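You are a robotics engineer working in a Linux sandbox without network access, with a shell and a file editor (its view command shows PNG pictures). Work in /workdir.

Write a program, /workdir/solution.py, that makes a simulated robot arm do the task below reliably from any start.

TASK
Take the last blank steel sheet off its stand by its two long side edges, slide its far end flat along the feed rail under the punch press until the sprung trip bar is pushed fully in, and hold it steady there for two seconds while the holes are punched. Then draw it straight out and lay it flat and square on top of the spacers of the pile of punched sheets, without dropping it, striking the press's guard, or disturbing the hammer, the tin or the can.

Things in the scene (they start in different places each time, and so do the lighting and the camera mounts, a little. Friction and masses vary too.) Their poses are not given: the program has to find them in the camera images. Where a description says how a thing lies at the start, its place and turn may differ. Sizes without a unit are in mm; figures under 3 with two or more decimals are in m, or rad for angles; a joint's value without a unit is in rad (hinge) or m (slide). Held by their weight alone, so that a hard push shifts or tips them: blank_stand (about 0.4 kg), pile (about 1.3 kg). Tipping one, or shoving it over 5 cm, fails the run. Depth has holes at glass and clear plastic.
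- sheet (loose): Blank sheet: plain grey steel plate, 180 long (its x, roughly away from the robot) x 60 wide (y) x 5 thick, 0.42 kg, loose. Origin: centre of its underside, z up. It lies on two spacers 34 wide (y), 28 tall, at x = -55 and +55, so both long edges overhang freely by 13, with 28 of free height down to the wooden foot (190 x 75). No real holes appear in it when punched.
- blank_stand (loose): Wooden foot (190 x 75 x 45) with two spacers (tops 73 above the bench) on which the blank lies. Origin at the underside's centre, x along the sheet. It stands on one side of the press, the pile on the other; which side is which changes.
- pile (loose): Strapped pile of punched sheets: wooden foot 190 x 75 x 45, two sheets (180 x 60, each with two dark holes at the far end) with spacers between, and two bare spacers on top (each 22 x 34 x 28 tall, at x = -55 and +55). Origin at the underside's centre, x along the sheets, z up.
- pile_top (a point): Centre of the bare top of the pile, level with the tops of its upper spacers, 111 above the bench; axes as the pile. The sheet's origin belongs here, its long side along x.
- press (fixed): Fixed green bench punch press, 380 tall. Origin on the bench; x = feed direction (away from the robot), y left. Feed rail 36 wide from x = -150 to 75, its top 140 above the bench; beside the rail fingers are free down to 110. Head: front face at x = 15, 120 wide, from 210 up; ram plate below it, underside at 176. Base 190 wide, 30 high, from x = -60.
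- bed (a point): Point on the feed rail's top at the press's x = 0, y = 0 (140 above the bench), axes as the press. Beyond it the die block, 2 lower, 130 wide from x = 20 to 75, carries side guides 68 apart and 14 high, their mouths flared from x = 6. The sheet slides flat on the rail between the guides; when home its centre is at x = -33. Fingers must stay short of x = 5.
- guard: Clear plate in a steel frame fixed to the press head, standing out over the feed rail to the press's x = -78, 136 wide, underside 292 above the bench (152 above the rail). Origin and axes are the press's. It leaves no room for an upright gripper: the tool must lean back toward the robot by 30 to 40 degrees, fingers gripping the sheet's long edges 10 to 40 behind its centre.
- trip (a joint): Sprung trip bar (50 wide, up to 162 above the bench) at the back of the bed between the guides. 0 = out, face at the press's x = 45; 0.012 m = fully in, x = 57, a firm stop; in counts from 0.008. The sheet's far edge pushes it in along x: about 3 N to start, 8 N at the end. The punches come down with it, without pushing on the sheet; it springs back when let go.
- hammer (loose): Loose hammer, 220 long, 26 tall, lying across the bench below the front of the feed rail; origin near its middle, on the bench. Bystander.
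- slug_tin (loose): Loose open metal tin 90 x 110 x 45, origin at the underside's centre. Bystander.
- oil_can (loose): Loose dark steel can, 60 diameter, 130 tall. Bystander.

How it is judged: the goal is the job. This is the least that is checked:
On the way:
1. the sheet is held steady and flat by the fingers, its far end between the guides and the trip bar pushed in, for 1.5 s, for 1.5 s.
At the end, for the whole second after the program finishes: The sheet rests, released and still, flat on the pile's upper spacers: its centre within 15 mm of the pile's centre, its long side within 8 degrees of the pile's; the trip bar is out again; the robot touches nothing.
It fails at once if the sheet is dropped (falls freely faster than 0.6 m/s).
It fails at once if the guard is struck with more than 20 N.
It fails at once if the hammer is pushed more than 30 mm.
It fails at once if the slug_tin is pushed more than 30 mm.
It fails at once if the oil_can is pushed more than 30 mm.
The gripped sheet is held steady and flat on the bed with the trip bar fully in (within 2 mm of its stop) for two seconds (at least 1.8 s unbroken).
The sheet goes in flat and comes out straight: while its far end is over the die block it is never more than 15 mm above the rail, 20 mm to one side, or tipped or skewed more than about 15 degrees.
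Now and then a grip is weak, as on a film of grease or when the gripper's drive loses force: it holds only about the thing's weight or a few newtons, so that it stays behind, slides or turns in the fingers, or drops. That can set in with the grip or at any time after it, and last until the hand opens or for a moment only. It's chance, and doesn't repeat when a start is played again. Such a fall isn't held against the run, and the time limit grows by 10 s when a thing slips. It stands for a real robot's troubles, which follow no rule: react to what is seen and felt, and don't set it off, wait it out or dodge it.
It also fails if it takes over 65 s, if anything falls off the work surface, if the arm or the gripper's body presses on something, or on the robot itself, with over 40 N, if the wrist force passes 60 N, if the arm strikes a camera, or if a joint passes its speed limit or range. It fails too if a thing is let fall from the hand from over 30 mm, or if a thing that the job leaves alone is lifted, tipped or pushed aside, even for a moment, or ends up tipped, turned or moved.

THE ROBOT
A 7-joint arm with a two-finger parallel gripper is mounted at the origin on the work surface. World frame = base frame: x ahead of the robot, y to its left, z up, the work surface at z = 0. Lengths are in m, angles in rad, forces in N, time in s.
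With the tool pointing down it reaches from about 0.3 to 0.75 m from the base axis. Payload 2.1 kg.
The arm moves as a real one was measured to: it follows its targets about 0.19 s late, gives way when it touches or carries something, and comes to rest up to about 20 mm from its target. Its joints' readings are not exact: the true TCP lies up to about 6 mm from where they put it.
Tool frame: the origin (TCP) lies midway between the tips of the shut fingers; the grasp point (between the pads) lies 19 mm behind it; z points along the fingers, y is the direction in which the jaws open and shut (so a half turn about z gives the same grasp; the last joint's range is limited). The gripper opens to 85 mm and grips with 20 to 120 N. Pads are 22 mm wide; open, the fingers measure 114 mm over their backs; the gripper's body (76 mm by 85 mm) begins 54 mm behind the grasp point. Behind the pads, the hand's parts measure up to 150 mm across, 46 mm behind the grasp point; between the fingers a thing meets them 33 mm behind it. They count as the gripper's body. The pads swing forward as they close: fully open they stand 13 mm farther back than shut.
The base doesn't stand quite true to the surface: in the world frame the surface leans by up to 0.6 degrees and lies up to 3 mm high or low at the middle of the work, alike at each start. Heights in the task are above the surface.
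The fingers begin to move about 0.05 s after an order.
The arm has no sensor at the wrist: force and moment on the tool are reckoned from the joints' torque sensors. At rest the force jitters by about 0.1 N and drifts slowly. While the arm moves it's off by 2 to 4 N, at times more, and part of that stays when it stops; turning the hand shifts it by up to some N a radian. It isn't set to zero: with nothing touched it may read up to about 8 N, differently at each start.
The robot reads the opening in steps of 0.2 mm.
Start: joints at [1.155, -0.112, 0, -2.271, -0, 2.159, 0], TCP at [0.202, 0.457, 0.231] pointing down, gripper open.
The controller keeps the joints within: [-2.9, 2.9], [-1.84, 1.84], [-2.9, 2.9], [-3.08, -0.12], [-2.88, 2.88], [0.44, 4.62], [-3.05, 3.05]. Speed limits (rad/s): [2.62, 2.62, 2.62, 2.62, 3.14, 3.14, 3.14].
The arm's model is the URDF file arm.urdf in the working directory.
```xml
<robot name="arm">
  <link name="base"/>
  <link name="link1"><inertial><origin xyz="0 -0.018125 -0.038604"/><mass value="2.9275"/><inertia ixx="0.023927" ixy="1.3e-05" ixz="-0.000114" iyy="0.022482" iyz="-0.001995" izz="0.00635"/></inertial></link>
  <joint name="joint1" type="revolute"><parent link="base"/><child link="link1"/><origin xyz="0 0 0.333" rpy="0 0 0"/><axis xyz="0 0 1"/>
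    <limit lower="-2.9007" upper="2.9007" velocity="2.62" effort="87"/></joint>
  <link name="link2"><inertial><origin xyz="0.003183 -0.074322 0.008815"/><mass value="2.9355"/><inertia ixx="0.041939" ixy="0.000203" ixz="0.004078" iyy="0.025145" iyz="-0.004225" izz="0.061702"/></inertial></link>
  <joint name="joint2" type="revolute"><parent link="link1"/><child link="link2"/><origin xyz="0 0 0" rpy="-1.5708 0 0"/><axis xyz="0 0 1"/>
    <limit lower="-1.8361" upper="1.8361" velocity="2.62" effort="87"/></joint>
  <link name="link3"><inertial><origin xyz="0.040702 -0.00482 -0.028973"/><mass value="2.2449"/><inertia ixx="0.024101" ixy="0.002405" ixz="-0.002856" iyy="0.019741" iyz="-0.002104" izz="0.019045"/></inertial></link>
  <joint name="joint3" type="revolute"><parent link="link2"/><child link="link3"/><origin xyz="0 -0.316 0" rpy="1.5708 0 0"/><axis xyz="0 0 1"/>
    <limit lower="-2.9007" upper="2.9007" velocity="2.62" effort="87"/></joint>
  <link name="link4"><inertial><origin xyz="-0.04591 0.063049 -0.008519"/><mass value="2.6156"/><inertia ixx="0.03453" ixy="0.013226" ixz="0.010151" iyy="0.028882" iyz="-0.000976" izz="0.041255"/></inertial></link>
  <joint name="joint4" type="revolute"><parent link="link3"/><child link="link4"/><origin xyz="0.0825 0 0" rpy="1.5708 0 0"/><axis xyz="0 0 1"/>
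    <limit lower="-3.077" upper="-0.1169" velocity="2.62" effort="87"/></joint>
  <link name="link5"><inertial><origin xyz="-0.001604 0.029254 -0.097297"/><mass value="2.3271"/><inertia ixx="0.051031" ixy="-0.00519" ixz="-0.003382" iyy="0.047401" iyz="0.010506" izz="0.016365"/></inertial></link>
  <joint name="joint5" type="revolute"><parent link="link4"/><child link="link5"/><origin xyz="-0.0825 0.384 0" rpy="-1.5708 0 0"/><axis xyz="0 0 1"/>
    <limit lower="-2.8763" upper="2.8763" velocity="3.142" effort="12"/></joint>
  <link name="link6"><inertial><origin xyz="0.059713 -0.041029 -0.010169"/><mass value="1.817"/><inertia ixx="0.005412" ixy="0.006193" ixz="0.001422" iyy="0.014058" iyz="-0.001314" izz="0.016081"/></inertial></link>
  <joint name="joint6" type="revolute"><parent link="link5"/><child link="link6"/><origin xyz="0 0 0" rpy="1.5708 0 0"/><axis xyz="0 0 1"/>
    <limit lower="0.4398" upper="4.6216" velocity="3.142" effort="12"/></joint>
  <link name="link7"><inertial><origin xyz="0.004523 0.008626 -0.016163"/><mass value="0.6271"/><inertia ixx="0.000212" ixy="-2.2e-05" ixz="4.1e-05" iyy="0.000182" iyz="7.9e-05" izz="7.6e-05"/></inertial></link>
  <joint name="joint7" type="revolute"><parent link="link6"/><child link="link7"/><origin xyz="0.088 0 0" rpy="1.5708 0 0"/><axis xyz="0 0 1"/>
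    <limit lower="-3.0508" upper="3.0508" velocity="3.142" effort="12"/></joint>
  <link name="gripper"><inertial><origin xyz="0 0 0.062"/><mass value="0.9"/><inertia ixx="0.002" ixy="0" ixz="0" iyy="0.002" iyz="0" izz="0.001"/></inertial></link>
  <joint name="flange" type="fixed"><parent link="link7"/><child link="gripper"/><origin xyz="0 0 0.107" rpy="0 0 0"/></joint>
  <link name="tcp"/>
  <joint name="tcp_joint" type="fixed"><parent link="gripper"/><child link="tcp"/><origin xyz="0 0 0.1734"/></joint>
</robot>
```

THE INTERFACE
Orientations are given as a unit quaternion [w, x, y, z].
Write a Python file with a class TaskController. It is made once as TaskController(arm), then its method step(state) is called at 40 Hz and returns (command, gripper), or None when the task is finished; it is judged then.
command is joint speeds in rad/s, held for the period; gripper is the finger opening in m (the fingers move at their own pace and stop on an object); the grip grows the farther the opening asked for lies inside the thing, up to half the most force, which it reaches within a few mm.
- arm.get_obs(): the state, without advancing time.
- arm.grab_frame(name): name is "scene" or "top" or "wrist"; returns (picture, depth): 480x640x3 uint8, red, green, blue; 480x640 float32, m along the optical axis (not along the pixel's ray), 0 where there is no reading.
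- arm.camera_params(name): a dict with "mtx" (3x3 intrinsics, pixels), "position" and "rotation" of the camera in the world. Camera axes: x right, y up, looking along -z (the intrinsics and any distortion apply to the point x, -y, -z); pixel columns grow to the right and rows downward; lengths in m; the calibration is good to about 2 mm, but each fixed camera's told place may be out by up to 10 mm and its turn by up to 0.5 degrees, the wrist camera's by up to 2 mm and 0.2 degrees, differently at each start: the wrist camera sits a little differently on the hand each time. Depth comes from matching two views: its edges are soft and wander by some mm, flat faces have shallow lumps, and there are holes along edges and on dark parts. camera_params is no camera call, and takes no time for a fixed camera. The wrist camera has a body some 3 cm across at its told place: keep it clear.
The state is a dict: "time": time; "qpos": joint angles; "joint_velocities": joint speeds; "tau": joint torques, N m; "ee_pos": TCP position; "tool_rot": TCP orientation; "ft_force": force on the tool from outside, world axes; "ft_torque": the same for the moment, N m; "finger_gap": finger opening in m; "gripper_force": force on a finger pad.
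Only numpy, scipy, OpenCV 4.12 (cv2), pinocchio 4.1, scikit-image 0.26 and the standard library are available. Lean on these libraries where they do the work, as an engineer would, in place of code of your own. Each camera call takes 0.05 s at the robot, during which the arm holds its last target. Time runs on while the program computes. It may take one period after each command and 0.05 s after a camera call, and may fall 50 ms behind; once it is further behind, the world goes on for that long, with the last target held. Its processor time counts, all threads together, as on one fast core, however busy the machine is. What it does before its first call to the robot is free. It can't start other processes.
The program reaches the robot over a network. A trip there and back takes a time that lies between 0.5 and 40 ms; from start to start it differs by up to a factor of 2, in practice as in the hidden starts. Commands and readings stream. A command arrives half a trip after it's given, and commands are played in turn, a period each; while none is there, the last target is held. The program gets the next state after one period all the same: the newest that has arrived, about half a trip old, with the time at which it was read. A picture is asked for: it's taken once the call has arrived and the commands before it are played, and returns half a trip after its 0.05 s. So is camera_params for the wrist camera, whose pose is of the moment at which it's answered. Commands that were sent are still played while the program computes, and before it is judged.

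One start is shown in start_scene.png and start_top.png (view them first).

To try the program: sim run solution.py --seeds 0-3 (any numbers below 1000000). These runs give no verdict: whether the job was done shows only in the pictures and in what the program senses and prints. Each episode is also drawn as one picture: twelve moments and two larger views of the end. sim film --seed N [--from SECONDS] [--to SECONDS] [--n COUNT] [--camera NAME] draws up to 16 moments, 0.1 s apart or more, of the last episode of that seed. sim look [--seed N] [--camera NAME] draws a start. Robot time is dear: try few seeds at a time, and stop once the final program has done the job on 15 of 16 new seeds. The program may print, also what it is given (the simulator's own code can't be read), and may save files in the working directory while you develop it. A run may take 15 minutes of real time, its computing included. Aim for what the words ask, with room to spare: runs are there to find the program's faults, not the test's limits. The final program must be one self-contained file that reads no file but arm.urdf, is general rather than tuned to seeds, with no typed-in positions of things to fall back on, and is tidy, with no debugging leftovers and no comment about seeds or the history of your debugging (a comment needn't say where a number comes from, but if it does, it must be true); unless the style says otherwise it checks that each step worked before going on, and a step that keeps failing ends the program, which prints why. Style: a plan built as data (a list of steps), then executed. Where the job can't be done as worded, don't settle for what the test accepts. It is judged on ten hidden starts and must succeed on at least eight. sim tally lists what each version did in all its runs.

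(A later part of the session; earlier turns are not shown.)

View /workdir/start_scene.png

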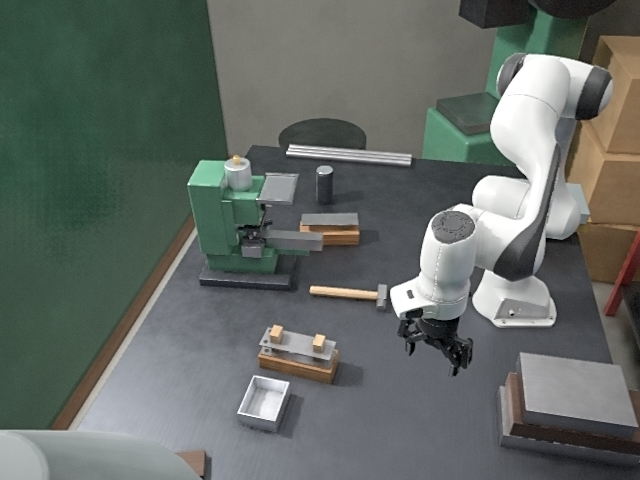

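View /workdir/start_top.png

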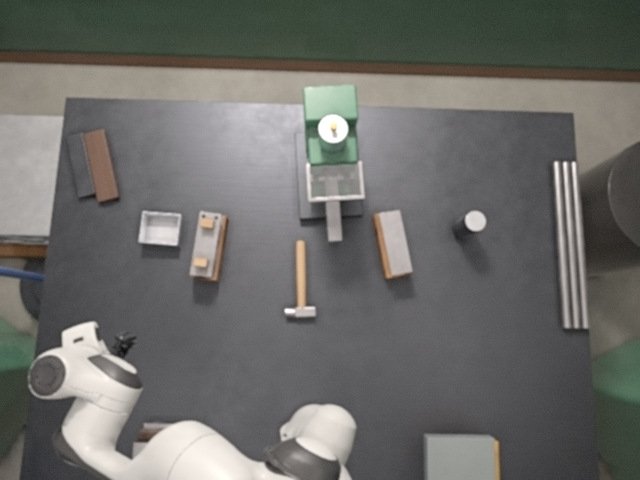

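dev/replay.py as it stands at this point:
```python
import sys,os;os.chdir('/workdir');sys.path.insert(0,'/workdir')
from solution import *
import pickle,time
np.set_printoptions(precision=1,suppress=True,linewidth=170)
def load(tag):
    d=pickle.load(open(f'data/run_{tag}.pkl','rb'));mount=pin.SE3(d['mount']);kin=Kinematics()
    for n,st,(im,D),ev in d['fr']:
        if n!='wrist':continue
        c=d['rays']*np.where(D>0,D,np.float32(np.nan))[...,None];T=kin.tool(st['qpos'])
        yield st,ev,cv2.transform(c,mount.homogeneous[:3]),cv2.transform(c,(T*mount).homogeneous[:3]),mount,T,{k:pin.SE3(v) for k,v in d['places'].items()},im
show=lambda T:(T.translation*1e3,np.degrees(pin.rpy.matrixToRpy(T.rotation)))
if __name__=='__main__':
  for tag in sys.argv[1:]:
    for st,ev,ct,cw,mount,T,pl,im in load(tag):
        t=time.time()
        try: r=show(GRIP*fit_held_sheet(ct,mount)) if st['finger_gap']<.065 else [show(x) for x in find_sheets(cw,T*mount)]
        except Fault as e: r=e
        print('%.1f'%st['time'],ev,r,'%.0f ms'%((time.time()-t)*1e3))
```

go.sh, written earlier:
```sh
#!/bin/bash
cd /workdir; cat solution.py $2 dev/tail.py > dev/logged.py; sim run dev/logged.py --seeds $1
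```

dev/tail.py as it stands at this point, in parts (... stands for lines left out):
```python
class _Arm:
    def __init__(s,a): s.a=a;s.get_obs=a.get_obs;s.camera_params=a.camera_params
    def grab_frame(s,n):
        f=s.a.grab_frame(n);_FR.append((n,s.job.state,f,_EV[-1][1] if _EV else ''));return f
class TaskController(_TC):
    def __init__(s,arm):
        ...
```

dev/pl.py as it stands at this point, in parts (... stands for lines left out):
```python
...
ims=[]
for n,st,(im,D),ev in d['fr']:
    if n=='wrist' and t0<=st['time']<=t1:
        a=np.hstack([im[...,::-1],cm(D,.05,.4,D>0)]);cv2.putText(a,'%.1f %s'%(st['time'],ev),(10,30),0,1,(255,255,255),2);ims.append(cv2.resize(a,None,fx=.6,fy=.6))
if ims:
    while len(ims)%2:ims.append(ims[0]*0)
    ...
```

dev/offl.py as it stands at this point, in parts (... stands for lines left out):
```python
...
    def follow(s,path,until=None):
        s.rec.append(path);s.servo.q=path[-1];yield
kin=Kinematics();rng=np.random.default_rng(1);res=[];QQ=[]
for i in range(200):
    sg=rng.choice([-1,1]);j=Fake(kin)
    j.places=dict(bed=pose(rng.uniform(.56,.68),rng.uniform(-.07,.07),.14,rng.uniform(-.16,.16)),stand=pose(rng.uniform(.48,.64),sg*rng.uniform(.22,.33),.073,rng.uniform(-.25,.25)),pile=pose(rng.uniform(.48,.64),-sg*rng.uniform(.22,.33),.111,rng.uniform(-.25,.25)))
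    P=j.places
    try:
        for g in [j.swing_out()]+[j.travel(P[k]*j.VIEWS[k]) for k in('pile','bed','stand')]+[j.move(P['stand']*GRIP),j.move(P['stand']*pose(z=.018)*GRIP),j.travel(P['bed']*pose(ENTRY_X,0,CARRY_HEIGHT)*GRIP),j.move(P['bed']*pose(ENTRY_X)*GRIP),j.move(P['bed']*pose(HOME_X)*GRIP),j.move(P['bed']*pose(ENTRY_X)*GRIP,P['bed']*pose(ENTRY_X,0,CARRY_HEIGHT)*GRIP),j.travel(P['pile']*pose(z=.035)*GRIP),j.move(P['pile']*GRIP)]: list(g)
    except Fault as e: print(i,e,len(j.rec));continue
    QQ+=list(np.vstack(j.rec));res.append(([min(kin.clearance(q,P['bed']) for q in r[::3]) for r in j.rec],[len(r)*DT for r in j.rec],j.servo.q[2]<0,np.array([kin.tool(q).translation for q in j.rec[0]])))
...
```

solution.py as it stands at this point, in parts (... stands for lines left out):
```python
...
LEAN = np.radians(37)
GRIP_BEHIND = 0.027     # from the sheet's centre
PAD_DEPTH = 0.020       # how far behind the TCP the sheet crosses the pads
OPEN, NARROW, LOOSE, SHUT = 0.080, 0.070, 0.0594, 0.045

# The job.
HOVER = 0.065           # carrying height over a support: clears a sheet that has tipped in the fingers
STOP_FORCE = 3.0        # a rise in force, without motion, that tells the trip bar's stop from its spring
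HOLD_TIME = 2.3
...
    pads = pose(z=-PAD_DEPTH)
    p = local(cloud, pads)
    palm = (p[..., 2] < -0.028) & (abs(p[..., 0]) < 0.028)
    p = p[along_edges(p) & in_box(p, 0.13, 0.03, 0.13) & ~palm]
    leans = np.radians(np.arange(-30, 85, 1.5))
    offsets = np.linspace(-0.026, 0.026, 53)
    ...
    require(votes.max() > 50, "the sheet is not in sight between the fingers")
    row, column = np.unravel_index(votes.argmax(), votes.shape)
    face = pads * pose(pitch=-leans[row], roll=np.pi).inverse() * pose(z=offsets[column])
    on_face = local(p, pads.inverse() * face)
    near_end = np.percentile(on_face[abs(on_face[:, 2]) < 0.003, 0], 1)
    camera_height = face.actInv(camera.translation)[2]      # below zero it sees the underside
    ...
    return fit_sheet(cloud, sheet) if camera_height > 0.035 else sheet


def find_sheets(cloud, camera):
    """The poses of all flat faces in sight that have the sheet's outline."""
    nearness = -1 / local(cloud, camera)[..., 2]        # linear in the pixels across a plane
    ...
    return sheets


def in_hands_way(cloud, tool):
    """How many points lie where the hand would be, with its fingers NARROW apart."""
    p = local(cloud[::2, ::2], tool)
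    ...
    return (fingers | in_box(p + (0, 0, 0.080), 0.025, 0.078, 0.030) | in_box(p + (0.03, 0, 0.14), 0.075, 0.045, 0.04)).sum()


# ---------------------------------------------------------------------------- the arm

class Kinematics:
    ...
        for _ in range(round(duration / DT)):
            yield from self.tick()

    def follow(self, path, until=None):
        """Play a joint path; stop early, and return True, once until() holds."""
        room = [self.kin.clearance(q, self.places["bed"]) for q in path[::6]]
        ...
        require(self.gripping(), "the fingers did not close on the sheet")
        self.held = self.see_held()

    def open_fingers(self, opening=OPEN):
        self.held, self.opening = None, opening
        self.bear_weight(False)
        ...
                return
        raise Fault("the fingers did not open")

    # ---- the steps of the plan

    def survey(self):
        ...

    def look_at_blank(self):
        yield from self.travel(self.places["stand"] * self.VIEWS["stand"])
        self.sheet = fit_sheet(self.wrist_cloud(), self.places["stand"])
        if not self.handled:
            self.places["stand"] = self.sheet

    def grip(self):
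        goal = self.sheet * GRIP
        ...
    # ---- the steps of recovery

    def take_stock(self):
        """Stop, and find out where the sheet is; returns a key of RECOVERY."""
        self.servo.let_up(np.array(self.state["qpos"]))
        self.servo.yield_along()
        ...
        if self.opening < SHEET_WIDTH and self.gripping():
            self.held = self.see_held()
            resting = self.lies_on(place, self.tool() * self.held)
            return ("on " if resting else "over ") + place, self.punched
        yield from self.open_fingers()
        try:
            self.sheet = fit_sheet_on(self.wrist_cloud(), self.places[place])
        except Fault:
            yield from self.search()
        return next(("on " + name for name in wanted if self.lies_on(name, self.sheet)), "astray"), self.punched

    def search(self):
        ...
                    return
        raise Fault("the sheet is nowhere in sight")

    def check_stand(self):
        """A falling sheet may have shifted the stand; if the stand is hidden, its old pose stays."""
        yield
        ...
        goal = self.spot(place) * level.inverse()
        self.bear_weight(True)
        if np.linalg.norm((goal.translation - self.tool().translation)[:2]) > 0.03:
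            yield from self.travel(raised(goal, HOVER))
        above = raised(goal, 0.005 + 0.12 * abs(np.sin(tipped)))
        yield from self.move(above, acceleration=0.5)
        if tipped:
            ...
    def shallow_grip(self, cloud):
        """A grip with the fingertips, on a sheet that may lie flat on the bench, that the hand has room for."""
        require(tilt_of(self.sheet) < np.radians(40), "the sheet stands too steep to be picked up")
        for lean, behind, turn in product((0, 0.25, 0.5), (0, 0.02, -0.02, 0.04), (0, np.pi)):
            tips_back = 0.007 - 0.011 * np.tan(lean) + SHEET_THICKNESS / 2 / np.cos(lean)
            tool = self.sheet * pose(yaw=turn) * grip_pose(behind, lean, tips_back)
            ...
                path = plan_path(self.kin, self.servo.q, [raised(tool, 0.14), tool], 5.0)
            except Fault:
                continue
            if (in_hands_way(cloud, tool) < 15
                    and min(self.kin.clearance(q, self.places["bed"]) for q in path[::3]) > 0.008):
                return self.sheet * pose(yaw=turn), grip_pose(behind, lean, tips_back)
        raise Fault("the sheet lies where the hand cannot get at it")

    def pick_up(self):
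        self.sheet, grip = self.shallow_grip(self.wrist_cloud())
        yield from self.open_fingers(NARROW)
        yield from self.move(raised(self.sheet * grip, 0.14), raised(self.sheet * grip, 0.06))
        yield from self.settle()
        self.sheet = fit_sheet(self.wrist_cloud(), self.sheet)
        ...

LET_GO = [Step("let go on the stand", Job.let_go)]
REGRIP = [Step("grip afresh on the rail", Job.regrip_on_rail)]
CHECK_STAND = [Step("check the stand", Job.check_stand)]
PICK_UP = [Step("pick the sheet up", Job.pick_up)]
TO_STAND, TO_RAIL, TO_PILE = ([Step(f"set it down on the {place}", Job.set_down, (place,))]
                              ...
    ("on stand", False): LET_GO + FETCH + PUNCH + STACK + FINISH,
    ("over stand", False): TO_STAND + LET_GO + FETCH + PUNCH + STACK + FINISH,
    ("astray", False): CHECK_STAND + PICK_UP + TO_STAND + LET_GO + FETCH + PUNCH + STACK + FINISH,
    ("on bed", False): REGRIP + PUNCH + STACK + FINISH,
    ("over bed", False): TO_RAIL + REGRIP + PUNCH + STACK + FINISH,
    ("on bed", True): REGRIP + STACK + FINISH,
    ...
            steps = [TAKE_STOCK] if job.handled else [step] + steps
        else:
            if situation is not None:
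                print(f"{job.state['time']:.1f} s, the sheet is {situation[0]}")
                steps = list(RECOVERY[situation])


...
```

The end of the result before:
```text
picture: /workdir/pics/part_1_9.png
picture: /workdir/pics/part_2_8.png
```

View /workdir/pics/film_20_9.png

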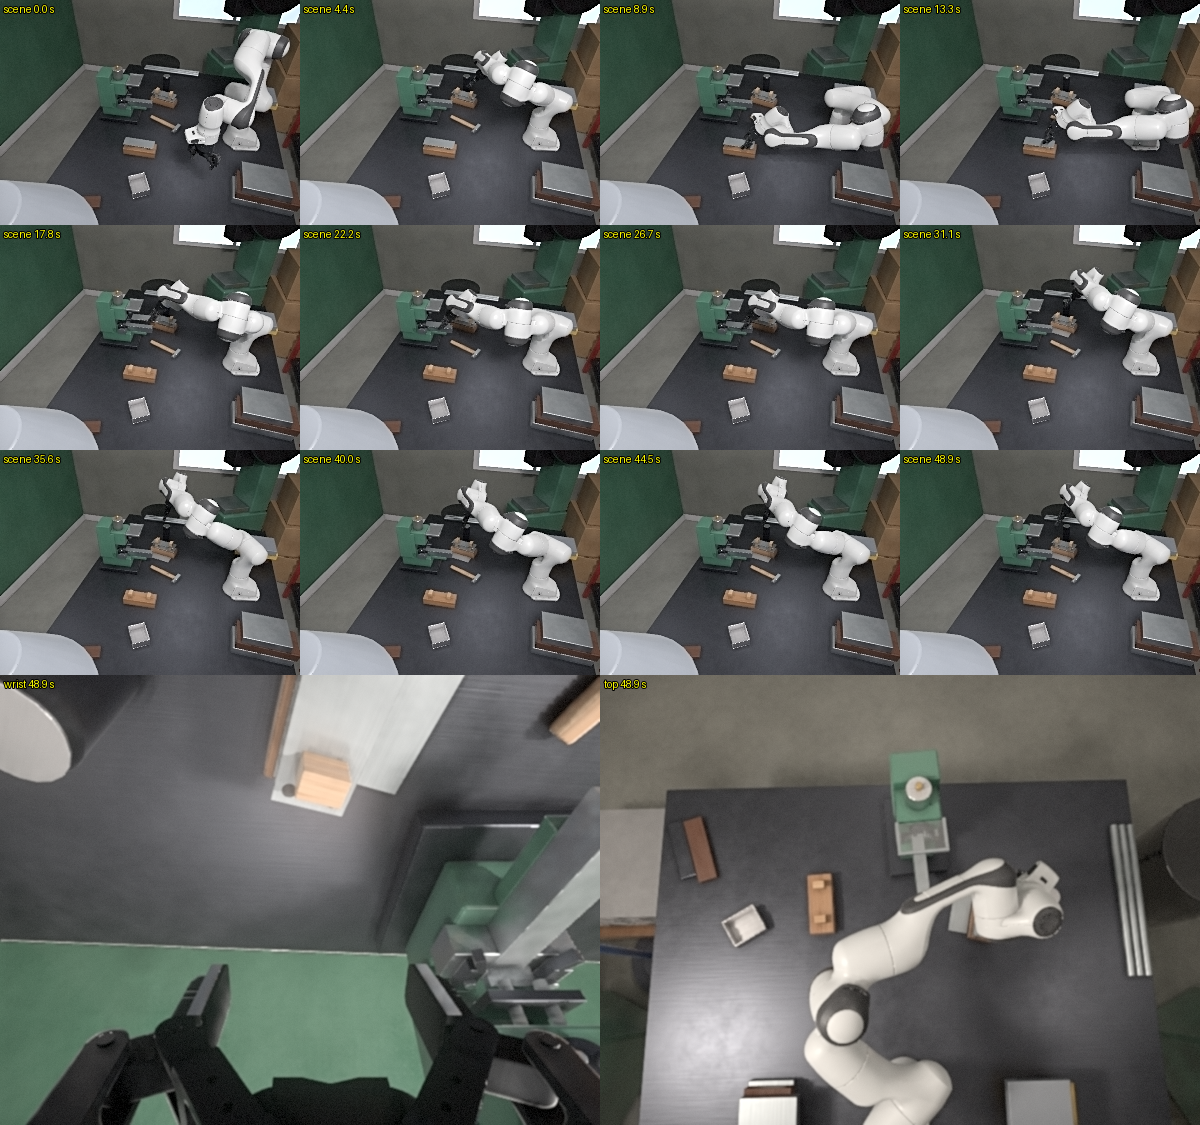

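View /workdir/pics/part_2_8.png

```bash
cd /workdir; OMP_NUM_THREADS=1 python3 dev/replay.py 0.3060 | sed -n 5,12p; cd dev; python3 pl.py 0.3060 11 22 2>/dev/null
```

View /workdir/m.png

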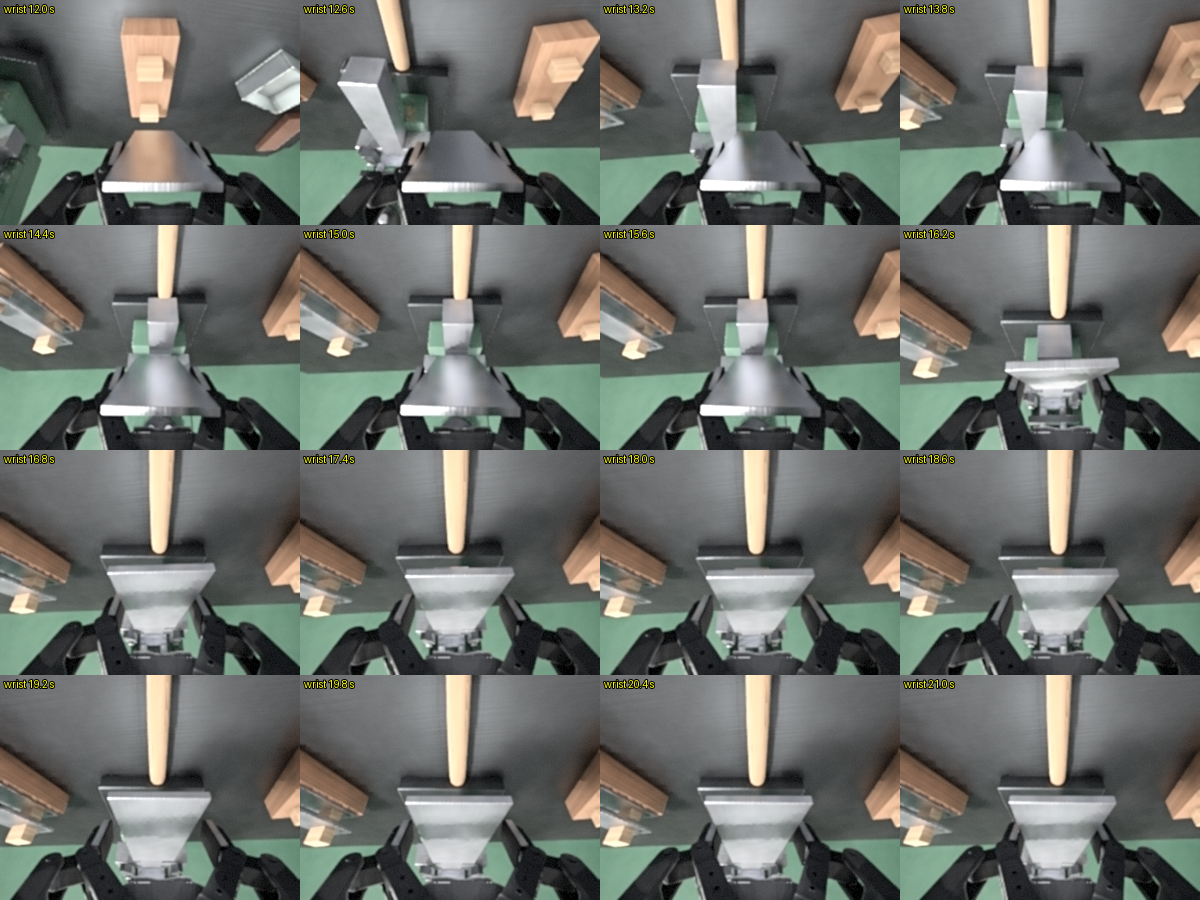

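```text
11.2 lift it off the stand (array([-0.2,  1.5, -0.2]), array([-0.2,  0.2,  0.1])) 52 ms
13.3 find the sheet (array([ 15.5,   0. , -38.9]), array([ 0. , 36.5,  0. ])) 17 ms
18.6 grip afresh on the rail [(array([460.6, -35.9, 138.7]), array([-1.3,  0.4, -5.5]))] 85 ms
20.9 grip afresh on the rail (array([ 1.5,  1. , -0.4]), array([ 0.2, -0.1, -0.6])) 50 ms
27.4 hold it for the punch (array([ 1.5,  1.1, -0.3]), array([ 0.2, -0.4, -0.6])) 50 ms
29.1 draw it out (array([ 1.4,  0.9, -0.4]), array([ 0.1, -0.2, -0.8])) 50 ms
29.8 lift it off the rail (array([ 1.4,  1.2, -0.6]), array([ 0.1,  0.2, -0.5])) 52 ms
32.1 carry it to the pile (array([ 1.5,  1.1, -0.7]), array([ 0.2,  0.2, -0.7])) 53 ms
```

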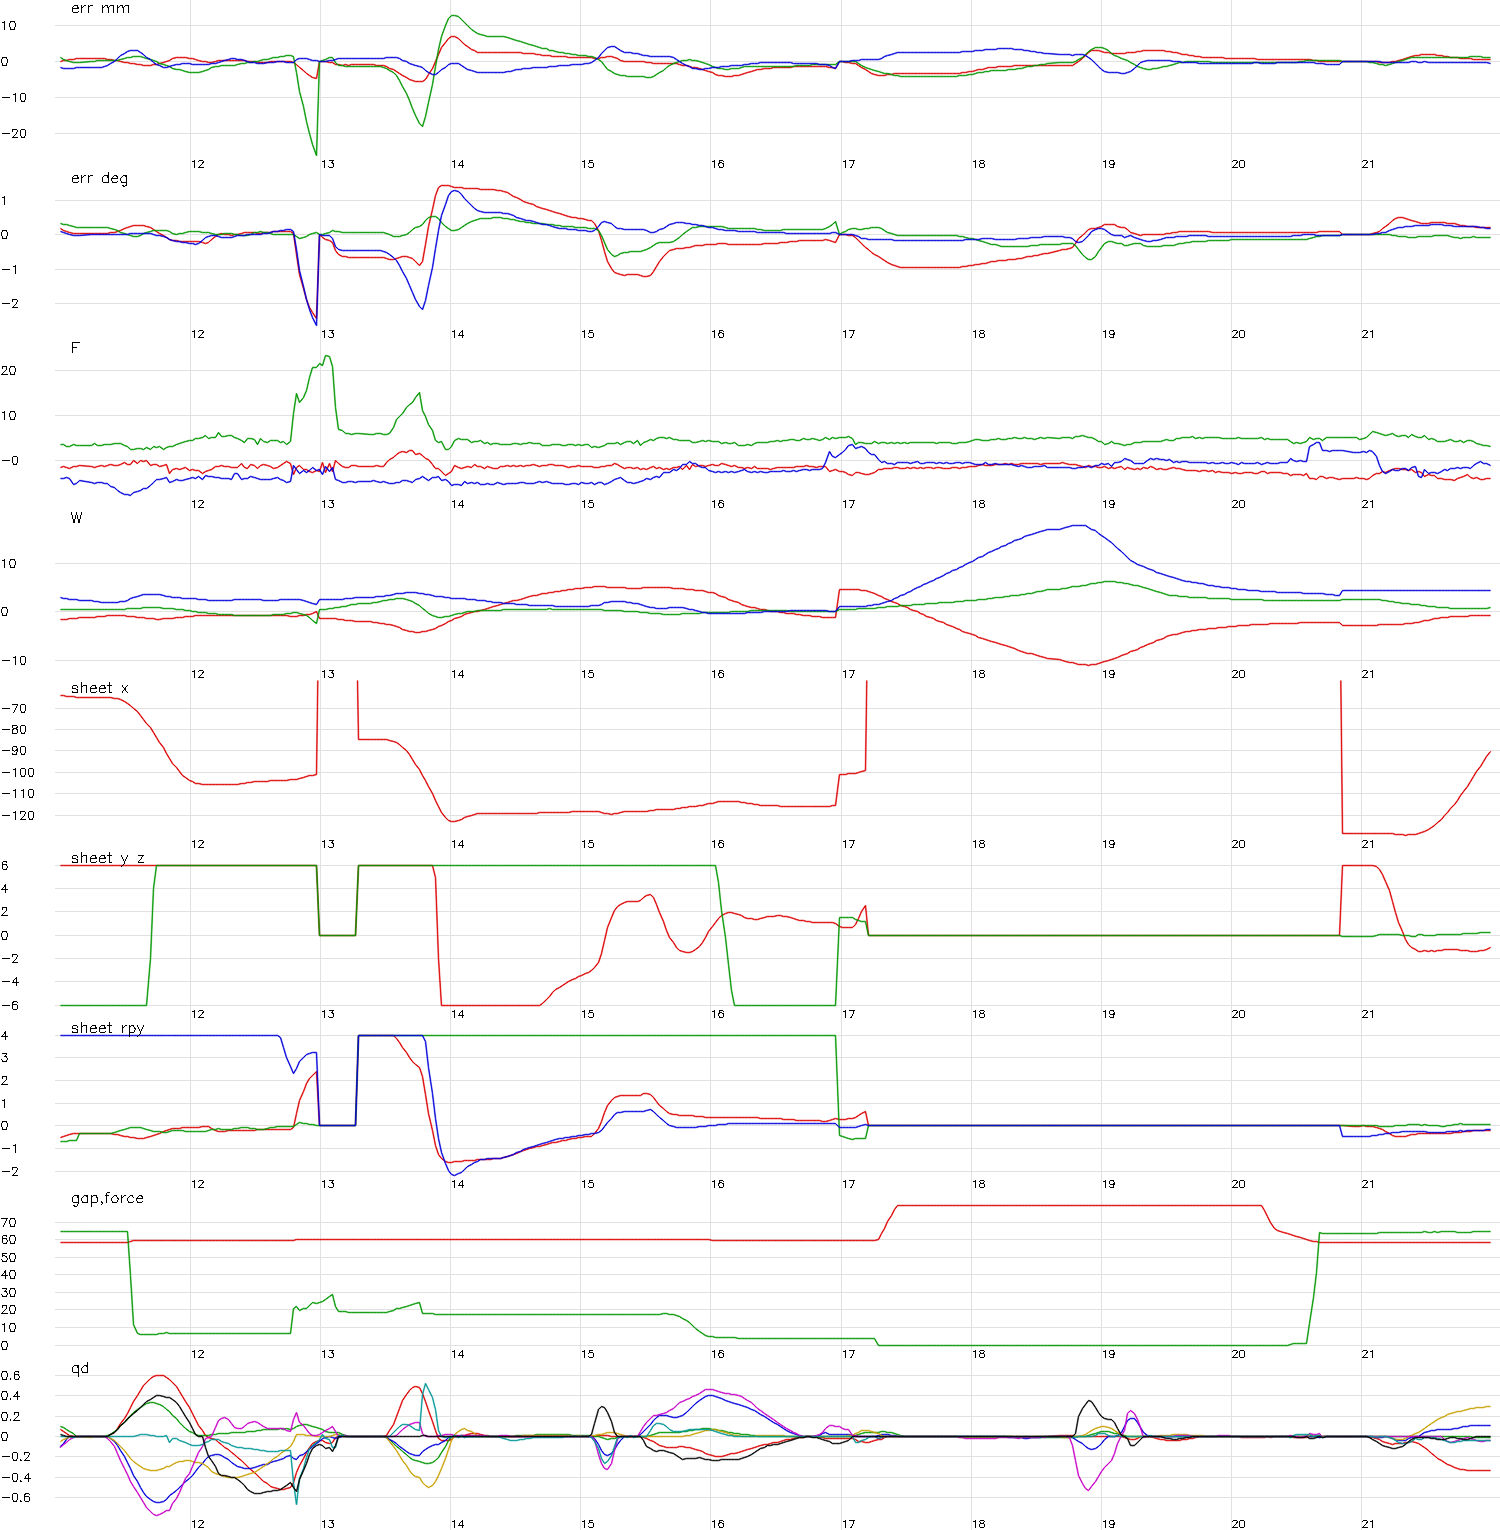

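```bash
cd /workdir; cat solution.py > dev/logged.py; cat >> dev/logged.py <<'E'

class TaskController:
    def __init__(s,arm): s.arm=arm
    def step(s,st):
        c=Camera(s.arm,'top');P=c.cloud(c.told_pose);pl=survey_bench(P)
        L=local(P,pose(.55,-.45,.128));k=in_box(L,.15,.12,.012)
        k=ndimage.binary_opening(k,np.ones((3,3)));can=np.median(P[max(regions(k,50),key=np.sum)],0)
        n=min(('stand','pile'),key=lambda n:pl[n].translation[1])
        f=lambda T:'(%.3f %.3f %3.0f)'%(*T.translation[:2],np.degrees(yaw_of(T)))
        print('R',n,(pl[n].actInv(can.astype(float))[:2]*1e3).round(),'bed',f(pl['bed']),'stand',f(pl['bed'].inverse()*pl['stand']),'pile',f(pl['bed'].inverse()*pl['pile']))
E
sim run dev/logged.py --seeds 11-34 | grep -v -e peaks -e printed -e drawn | paste - - | cut -c1-160
cat > dev/w.py <<'E'
from replay import *
for st,ev,ct,cw,mount,T,pl,im in load('0.2740'):
    if ev in('look at the pile','lift it off the stand','pick the sheet up'):
        p=ct.reshape(-1,3);p=p[(abs(p[:,0])<.022)&(p[:,2]>-.1)&(p[:,2]<-.008)&(abs(p[:,1])<.1)&(abs(p[:,1])>.03)]
        print(ev,st['finger_gap'],[(z,round(float(np.diff(np.percentile(p[abs(p[:,2]*1e3+z)<4,1],[.5,99.5]))[0])*500)) for z in (15,25,35,45,55,65,75) if (abs(p[:,2]*1e3+z)<4).sum()>20])
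E
cd dev; python3 w.py
```

```text
seed 11: ran (1.46 s, 0.09 s of it while the program computed)	    R pile [  37. -113.] bed (0.653 -0.088  -0) stand (-0.162 0.324   6) pile (-0.152 -0.273  -3)
seed 12: ran (1.43 s, 0.07 s of it while the program computed)	    R pile [  23. -106.] bed (0.617 0.075  -7) stand (-0.022 0.196  -4) pile (-0.041 -0.375  -1)
seed 13: ran (1.46 s, 0.09 s of it while the program computed)	    R stand [  -5. -133.] bed (0.678 0.028  -5) stand (-0.036 -0.330  -9) pile (-0.172 0.220  12)
seed 14: ran (1.61 s, 0.24 s of it while the program computed)	    R pile [ -22. -105.] bed (0.607 0.036   6) stand (0.051 0.234  -2) pile (-0.115 -0.333 -15)
seed 15: ran (1.42 s, 0.06 s of it while the program computed)	    R pile [ -67. -153.] bed (0.613 -0.005  -7) stand (-0.095 0.241  -0) pile (-0.036 -0.253  16)
seed 16: ran (1.42 s, 0.05 s of it while the program computed)	    R stand [  -9. -206.] bed (0.679 0.040  -3) stand (-0.179 -0.263  19) pile (-0.098 0.217   9)
seed 17: ran (1.37 s)	    R pile [-47. -88.] bed (0.640 0.001  -2) stand (-0.143 0.298  10) pile (-0.048 -0.333   6)
seed 18: stopped at 0.06 s: the program stopped with an error, or used up its computing time (0.06 s)	    Traceback (most recent call last):
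      File "/workdir/dev/logged.py", line 973, in step	        k=ndimage.binary_opening(k,np.ones((3,3)));can=np.median(P[max(regions(k,50),key=np.sum)],0)
                                                                   ~~~^^^^^^^^^^^^^^^^^^^^^^^^^^	    ValueError: max() iterable argument is empty
seed 19: ran (1.37 s)	    R pile [ -26. -215.] bed (0.624 -0.000  -7) stand (-0.059 0.301   9) pile (-0.044 -0.207   5)
seed 20: ran (1.37 s)	    R pile [ -53. -169.] bed (0.622 -0.043   2) stand (-0.033 0.310  16) pile (-0.085 -0.219  -8)
seed 21: ran (1.37 s)	    R pile [ -20. -142.] bed (0.616 0.033  -6) stand (-0.052 0.268  -9) pile (-0.024 -0.337  11)
seed 22: ran (1.37 s)	    R pile [ 50. -95.] bed (0.641 -0.084   4) stand (-0.005 0.418   4) pile (-0.175 -0.225 -16)
seed 23: ran (1.42 s, 0.06 s of it while the program computed)	    R stand [ -61. -138.] bed (0.670 -0.004  -7) stand (-0.078 -0.339  -6) pile (-0.171 0.339   2
seed 24: ran (1.37 s)	    R stand [  37. -189.] bed (0.579 -0.036   1) stand (-0.027 -0.184 -14) pile (-0.046 0.305  -2)
seed 25: ran (1.37 s)	    R pile [-42. -91.] bed (0.673 0.037  -8) stand (-0.211 0.219  -3) pile (-0.030 -0.396  15)
seed 26: ran (1.37 s)	    R stand [  81. -186.] bed (0.571 0.042   7) stand (-0.096 -0.233 -11) pile (0.042 0.207 -14)
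seed 27: ran (1.37 s)	    R stand [  46. -212.] bed (0.599 -0.024  -1) stand (-0.085 -0.197  -8) pile (0.014 0.257  -7)
seed 28: ran (1.37 s)	    R stand [ -70. -245.] bed (0.702 0.059  -8) stand (-0.103 -0.278  23) pile (-0.150 0.223  16)
seed 29: ran (1.36 s)	    R pile [  15. -119.] bed (0.581 -0.005   1) stand (0.036 0.224  -9) pile (-0.033 -0.337  -9)
seed 30: ran (1.42 s, 0.05 s of it while the program computed)	    R stand [-106. -128.] bed (0.596 0.003  -3) stand (0.013 -0.272  18) pile (-0.051 0.242   6)
seed 31: ran (1.36 s)	    R stand [  33. -162.] bed (0.678 -0.064   1) stand (-0.121 -0.233 -13) pile (-0.041 0.341  12)
seed 32: ran (1.36 s)	    R pile [ -39. -228.] bed (0.663 0.014  -3) stand (-0.045 0.330   5) pile (-0.024 -0.245   2)
seed 33: ran (1.43 s, 0.07 s of it while the program computed)	    R stand [-103. -186.] bed (0.667 0.035  -4) stand (-0.101 -0.302  11) pile (-0.086 0.264  -7)
seed 34: ran (1.37 s)	    R pile [ -72. -110.] bed (0.673 0.041  -3) stand (-0.119 0.199  -5) pile (-0.080 -0.364  16)
24 run	
look at the pile 0.079935 [(15, 62), (25, 61), (35, 81), (45, 78), (55, 76), (65, 71), (75, 71)]
lift it off the stand 0.058473000000000004 [(15, 78), (25, 74), (35, 66), (45, 69), (55, 63), (65, 66), (75, 66)]
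pick the sheet up 0.079935 [(15, 63), (25, 65), (35, 82), (45, 82), (55, 76), (65, 71), (75, 70)]
pick the sheet up 0.07008 [(15, 62), (25, 67), (35, 73), (45, 76), (55, 70), (65, 68), (75, 68)]
pick the sheet up 0.057378000000000005 [(15, 86), (25, 72), (35, 80), (45, 76), (55, 63), (65, 67), (75, 66)]
pick the sheet up 0.057378000000000005 [(15, 76), (25, 80), (35, 70), (45, 72), (55, 63), (65, 68), (75, 66)]
lift it off the stand 0.058473000000000004 [(15, 73), (25, 67), (35, 68), (45, 76), (55, 64), (65, 65), (75, 65)]
```

```bash
cd /workdir; time (seq 100 259 | while read s; do echo $s $(sim look --seed $s --camera top); done > dev/looks.txt); cat > dev/mont.py <<'E'
import cv2,numpy as np
T=[]
for l in open('/workdir/dev/looks.txt'):
    s,_,f=l.split();a=cv2.imread(f)[160:310,365:525].copy();cv2.putText(a,s,(2,145),0,.5,(0,255,255));T.append(a)
for k in (0,1): cv2.imwrite(f'/workdir/m{k}.png',np.vstack([np.hstack(T[i:i+10]) for i in range(80*k,80*k+80,10)]))
E
python3 dev/mont.py
```

View /workdir/m0.png

View /workdir/m1.png

```text

real	9m38.154s
user	0m7.535s
sys	0m2.134s
```

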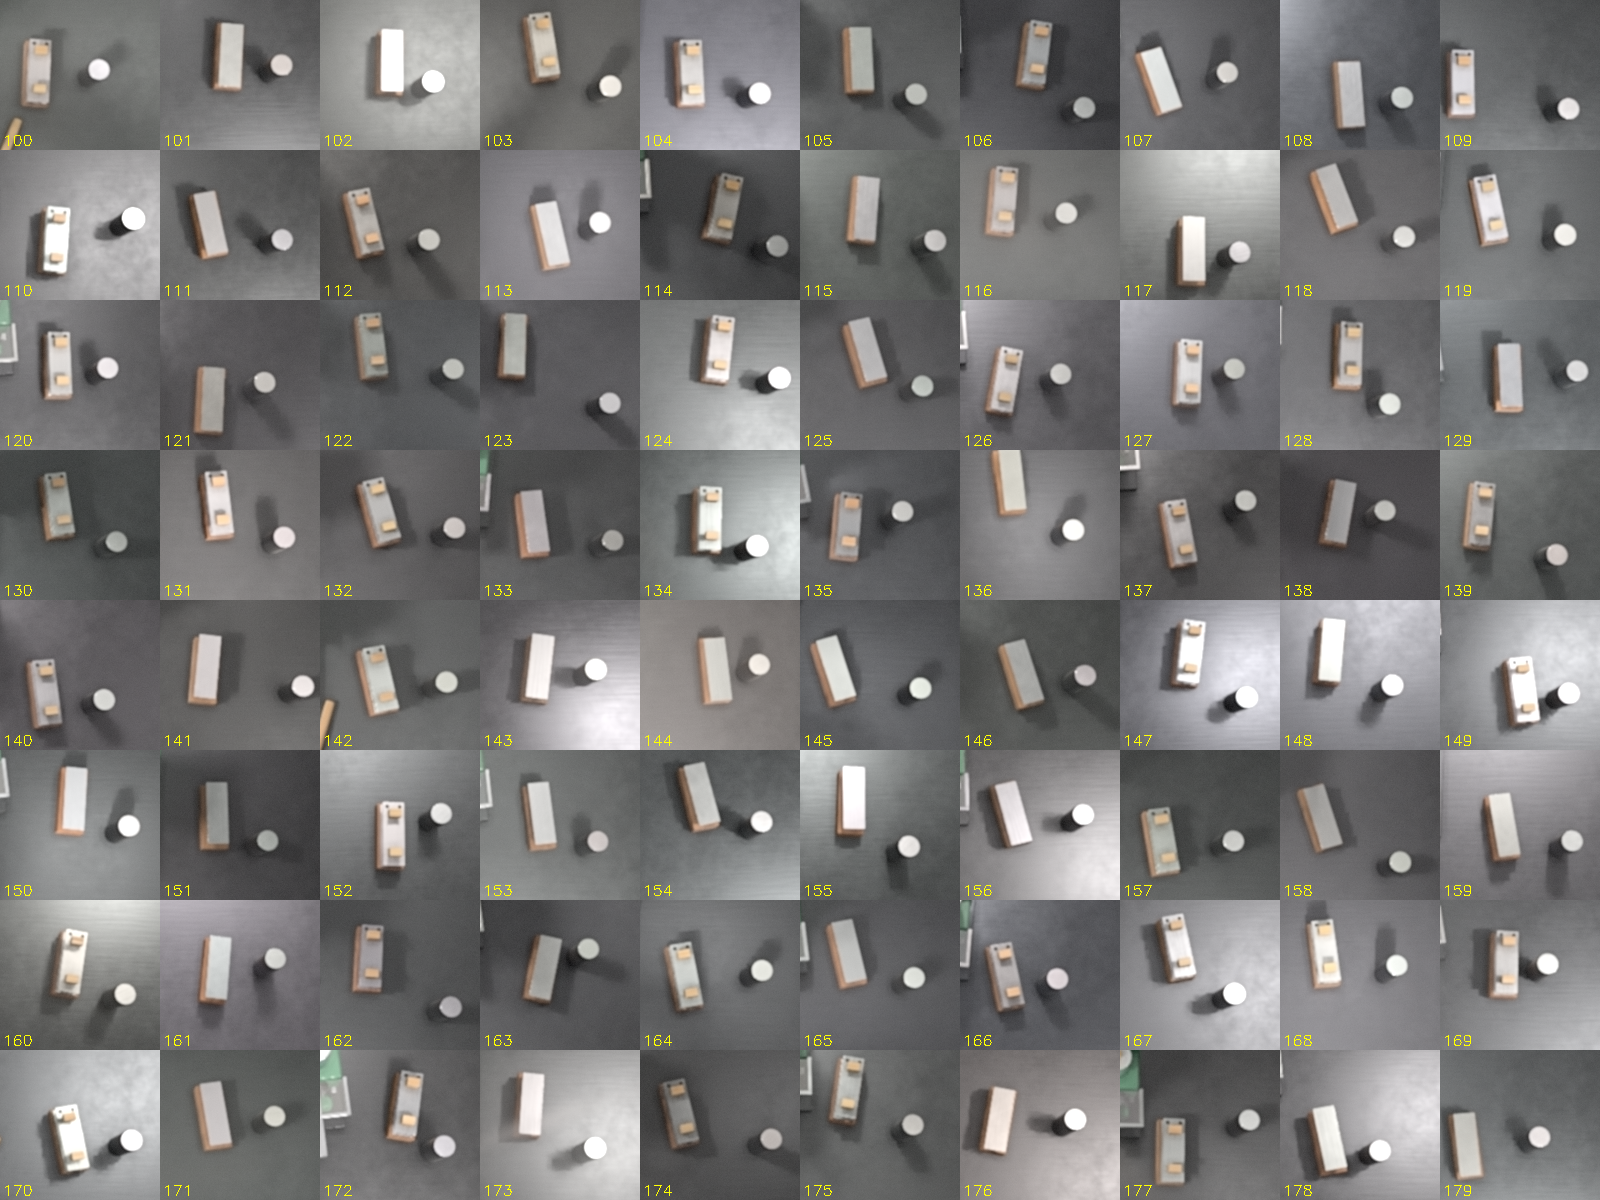

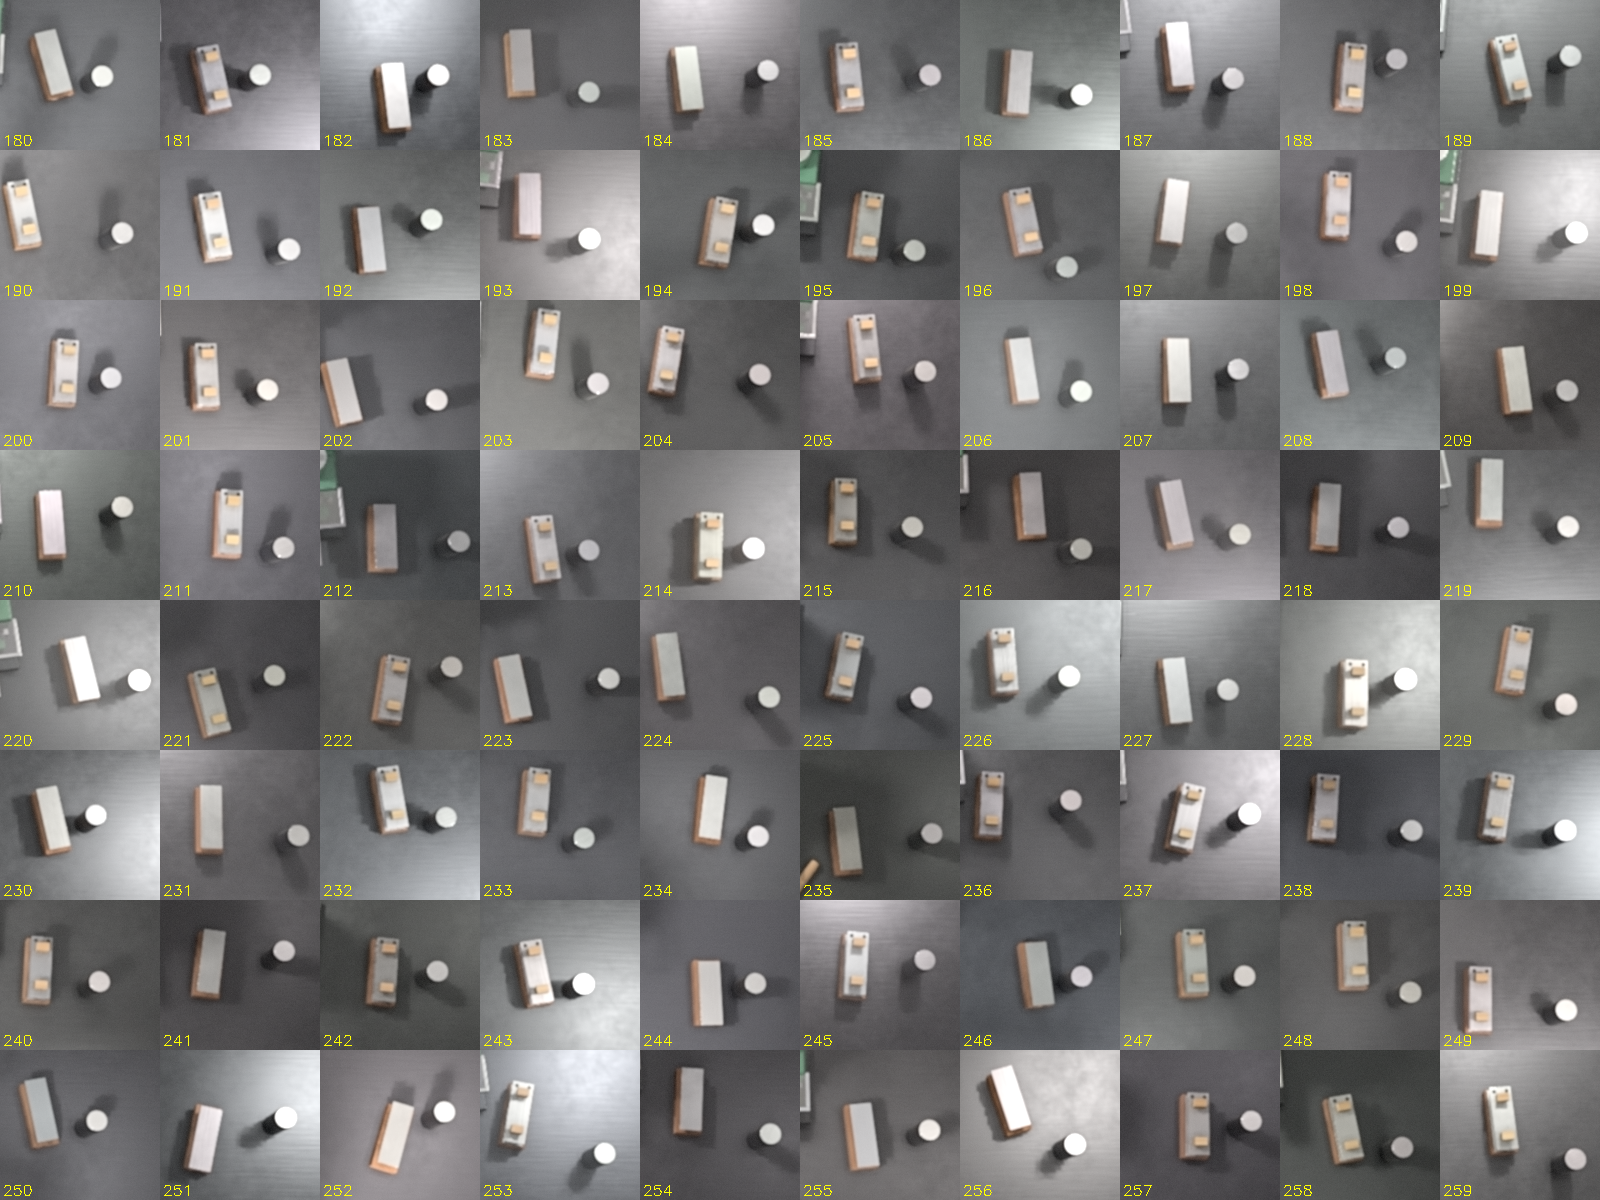

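```bash
cd /workdir; rm -f pics/look_*; python3 - <<'E'
s=open('solution.py').read()
def between(s,a,b,new):
    i=s.index(a);j=s.index(b,i) if b else len(s);return s[:i]+new+s[j:]
def rep(a,b):
    global s
    assert a in s,a
    s=s.replace(a,b)
rep("OPEN, NARROW, LOOSE, SHUT = 0.080, 0.070, 0.0594, 0.045","""OPEN, LOOSE, SHUT = 0.071, 0.0594, 0.045        # LOOSE still holds the sheet, but lets it be turned
HAND_BOXES = np.array([             # lowest and highest corners, tool frame, with the fingers OPEN
    [(-0.016, -0.055, -0.050), (0.016, -0.035, -0.010)],    # the fingers
    [(-0.016, 0.035, -0.050), (0.016, 0.055, -0.010)],
    [(-0.020, -0.075, -0.120), (0.020, 0.075, -0.046)],     # their links
    [(-0.105, -0.047, -0.175), (0.042, 0.047, -0.110)]])    # the body and the camera""")
rep("HOVER = 0.065 ","HOVER = 0.085 ")
s=between(s,"def in_hands_way","# ---------------------------------------------------------------------------- the arm",'''def room_for_hand(cloud, seen_from, tool):
    """Whether the hand fits in at a tool pose, by a cloud that was taken with the tool at seen_from."""
    cloud = cloud[::2, ::2]
    own = in_box(local(cloud, seen_from * pose(z=-0.08)), 0.035, 0.085, 0.085)
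    p = local(cloud, tool)
    inside = np.logical_or.reduce([((p > low) & (p < high)).all(axis=-1) for low, high in HAND_BOXES])
    return not ndimage.binary_erosion(inside & ~ndimage.binary_dilation(own, iterations=3), np.ones((2, 3))).any()


''')
s=between(s,"    on_face = local(p, pads.inverse() * face)","def find_sheets",'''    x, _, z = local(p, pads.inverse() * face).T
    near_end, far_end = np.percentile(x[abs(z) < 0.003], (1, 99.7))
    camera_height = face.actInv(camera.translation)[2]
    if camera_height < -0.015:      # tipped so far that the underside shows and the near end is in the palm
        return face * pose(far_end - SHEET_LENGTH / 2)
    seen_at = np.interp(camera_height, (-0.01, 0.01), (0, SHEET_THICKNESS))
    sheet = face * pose(near_end + SHEET_LENGTH / 2, 0, -seen_at)
    return fit_sheet(cloud, sheet) if camera_height > 0.035 else sheet


''')
rep("in_box(p, 0.13, 0.03, 0.13) & ~palm","in_box(p, 0.15, 0.03, 0.15) & ~palm")
rep('''        self.sheet = fit_sheet(self.wrist_cloud(), self.places["stand"])
        if not self.handled:
            self.places["stand"] = self.sheet
''','''        cloud = self.wrist_cloud()
        self.sheet = fit_sheet(cloud, self.places["stand"])
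        if not self.handled:
            self.places["stand"] = self.sheet
        return None if room_for_hand(cloud, self.tool(), self.sheet * GRIP) else "hemmed in"
''')
rep('''            if (in_hands_way(cloud, tool) < 15
''','''            if (room_for_hand(cloud, self.tool(), tool)
''')
rep("(0, 0.02, -0.02, 0.04)","(0, 0.02, -0.02, 0.04, -0.04)")
rep("        yield from self.open_fingers(NARROW)\n","")
s=between(s,"    def open_fingers","    # ---- the steps of the plan",'''    def open_fingers(self):
        self.held, self.opening = None, OPEN
        self.bear_weight(False)
        self.servo.yield_along()
        for _ in range(round(1.5 / DT)):
            yield
            if self.state["finger_gap"] > OPEN - 0.002:
                return
        raise Fault("the fingers did not open")

''')
rep('''    def check_stand(self):''','''    def stand_in(self):
        """Let the pile's top serve as the stand: it is higher, and on the other side of the press."""
        yield
        require(self.places["stand"] is not self.places["pile"], "there is no room for the hand on the pile either")
        self.places["stand"] = self.places["pile"]

    def check_stand(self):''')
rep('CHECK_STAND = [','STAND_IN = [Step("use the pile as a stand", Job.stand_in)]\nCHECK_STAND = [')
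rep('''    ("on bed", False):''','''    ("hemmed in", False): STAND_IN + PICK_UP + TO_STAND + LET_GO + FETCH + PUNCH + STACK + FINISH,
    ("on bed", False):''')
rep('''returns a key of RECOVERY."""''','''returns the words for it that RECOVERY uses."""''')
rep('''place, self.punched
''','''place
''')
rep('''"astray"), self.punched''','''"astray")''')
rep("{situation[0]}","{situation}");rep("RECOVERY[situation]","RECOVERY[situation, job.punched]")
rep('''            yield from self.travel(raised(goal, HOVER))
''','''            rise = goal.translation[2] + HOVER + 0.02 * bool(tipped) - self.tool().translation[2]
            yield from self.move(raised(self.reference(), np.clip(rise, 0, 0.04)))
            yield from self.travel(raised(goal, HOVER + 0.02 * bool(tipped)))
''')
rep('''            rise = goal.translation[2] + HOVER + 0.02 * bool(tipped) - self.tool().translation[2]
            yield from self.move(raised(self.reference(), np.clip(rise, 0, 0.04)))
            yield from self.travel(raised(goal, HOVER + 0.02 * bool(tipped)))
''','''            yield from self.move(raised(self.reference(), 0.02))
            yield from self.travel(raised(goal, HOVER))
''')
open('solution.py','w').write(s)
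s=open('dev/tail.py').read()
s=s.replace("_FR.append((n,s.job.state,f,","_FR.append((n,s.job.state,(f[0][::2,::2].copy(),f[1]),").replace("fr=_FR,","fr=_FR[:34],")
open('dev/tail.py','w').write(s)
s=open('dev/pl.py').read();s=s.replace("im[...,::-1],","cv2.resize(im,(640,480))[...,::-1],");open('dev/pl.py','w').write(s)
s=open('dev/offl.py').read()
s=s.replace("CARRY_HEIGHT","HOVER").replace("pose(z=.035)","pose(z=HOVER)").replace("    def follow","    def settle(s,*a): yield\n    def follow").replace("range(200)","range(300)").replace("rng.uniform(.56,.68),rng.uniform(-.07,.07)","rng.uniform(.56,.70),rng.uniform(-.085,.08)").replace("rng.uniform(.22,.33)","rng.uniform(.22,.36)").replace("rng.uniform(.48,.64)","rng.uniform(.46,.65)").replace("-.25,.25","-.3,.3")
s=s.replace("    P=j.places\n","    P=j.places\n    if min(abs(P['bed'].actInv(P[k].translation)[1]) for k in('stand','pile'))<.17: continue\n")
s=s.replace("    QQ+=","    FE.append(max(max([p[0] for p in [(P['bed'].inverse()*kin.tool(q)*GRIP.inverse()).act(np.array([.09,0,0])) for q in j.rec[k]] if abs(p[1])<.105]) for k in (6,10)));QQ+=").replace("QQ=[]","QQ=[];FE=[]")+"print('far end near die',max(FE))\n"
open('dev/offl.py','w').write(s)
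E
python3 dev/offl.py | tail -n +5; OMP_NUM_THREADS=1 python3 dev/replay.py 0.3060 0.3095| grep find; dev/go.sh 17; dev/go.sh 102
```

```text
left 0.09059233449477352
clear [[167.  47.  47.  39.  37.  43.  37.  30.  21.  21.  44.  27.]
 [167.  64.  62.  62.  66.  66.  57.  30.  21.  21.  57.  54.]
 [167.  66.  63.  63.  84.  86.  57.  30.  21.  21.  57.  87.]]
T [[2.1   2.125 2.05  2.2   0.775 0.375 2.05  0.8   0.725 1.2   1.775 0.8  ]
 [2.575 3.35  2.825 2.8   0.775 0.375 2.75  0.8   0.725 1.2   2.45  0.8  ]]
swing minz 0 0.22999416416049376 minr 0.437536560742825
swing minz 1 0.22998844663913598 minr 0.4190678719484975
qrange [-2.803 -1.454 -1.951 -2.95  -2.133  1.662 -2.234] [ 2.544  0.377  2.035 -1.9    2.234  2.839  1.998]
far end near die -0.01288840704038896
13.3 find the sheet (array([-11.7,   0. , -18.8]), array([ 0. , 36.5,  0. ])) 32 ms
14.1 find the sheet (array([-1.8,  0. , -8.9]), array([ 0. , 15.5,  0. ])) 33 ms
seed 17: ran (32.1 s)
  peaks (forces smoothed over 0.04 s; joint_speed as a share of its limit): {'wrist_N': 21.88, 'joint_speed': 0.55}
  printed:
    tag 0.3099
    The sheet lies on the pile, 2.5 mm and 0.2 degrees off.
    0.0 survey the bench | 0.0 swing the elbow out | 2.2 look at the pile | 4.9 look at the press | 7.3 look at the blank | 9.6 grip the sheet | 11.7 lift it off the stand | 12.4 carry it to the press | 14.6 lay it on the rail | 16.5 feed it home | 20.3 hold it for the punch | 22.6 draw it out | 24.3 lift it off the rail | 25.1 carry it to the pile | 27.6 lay it on the pile | 29.4 let go | 30.7 inspect the pile
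seed 17 drawn, picture: /workdir/pics/film_46_17.png
1 run
seed 102: ran (45.1 s, 0.15 s of it while the program computed)
  peaks (forces smoothed over 0.04 s; joint_speed as a share of its limit): {'wrist_N': 18.53, 'joint_speed': 0.54}
  printed:
    tag 0.2854
    8.4 s, the sheet is hemmed in
    The sheet lies on the pile, 2.7 mm and 0.2 degrees off.
    0.1 survey the bench | 0.1 swing the elbow out | 2.4 look at the pile | 3.7 look at the press | 6.0 look at the blank | 8.4 use the pile as a stand | 8.5 pick the sheet up | 14.6 set it down on the stand | 19.9 let go on the stand | 21.1 look at the blank | 22.4 grip the sheet | 24.5 lift it off the stand | 25.3 carry it to the press | 27.4 lay it on the rail | 29.4 feed it home | 33.1 hold it for the punch | 35.4 draw it out | 37.1 lift it off the rail | 37.9 carry it to the pile | 40.4 lay it on the pile | 42.5 let go | 43.7 inspect the pile
seed 102 drawn, picture: /workdir/pics/film_47_102.png
1 run
```

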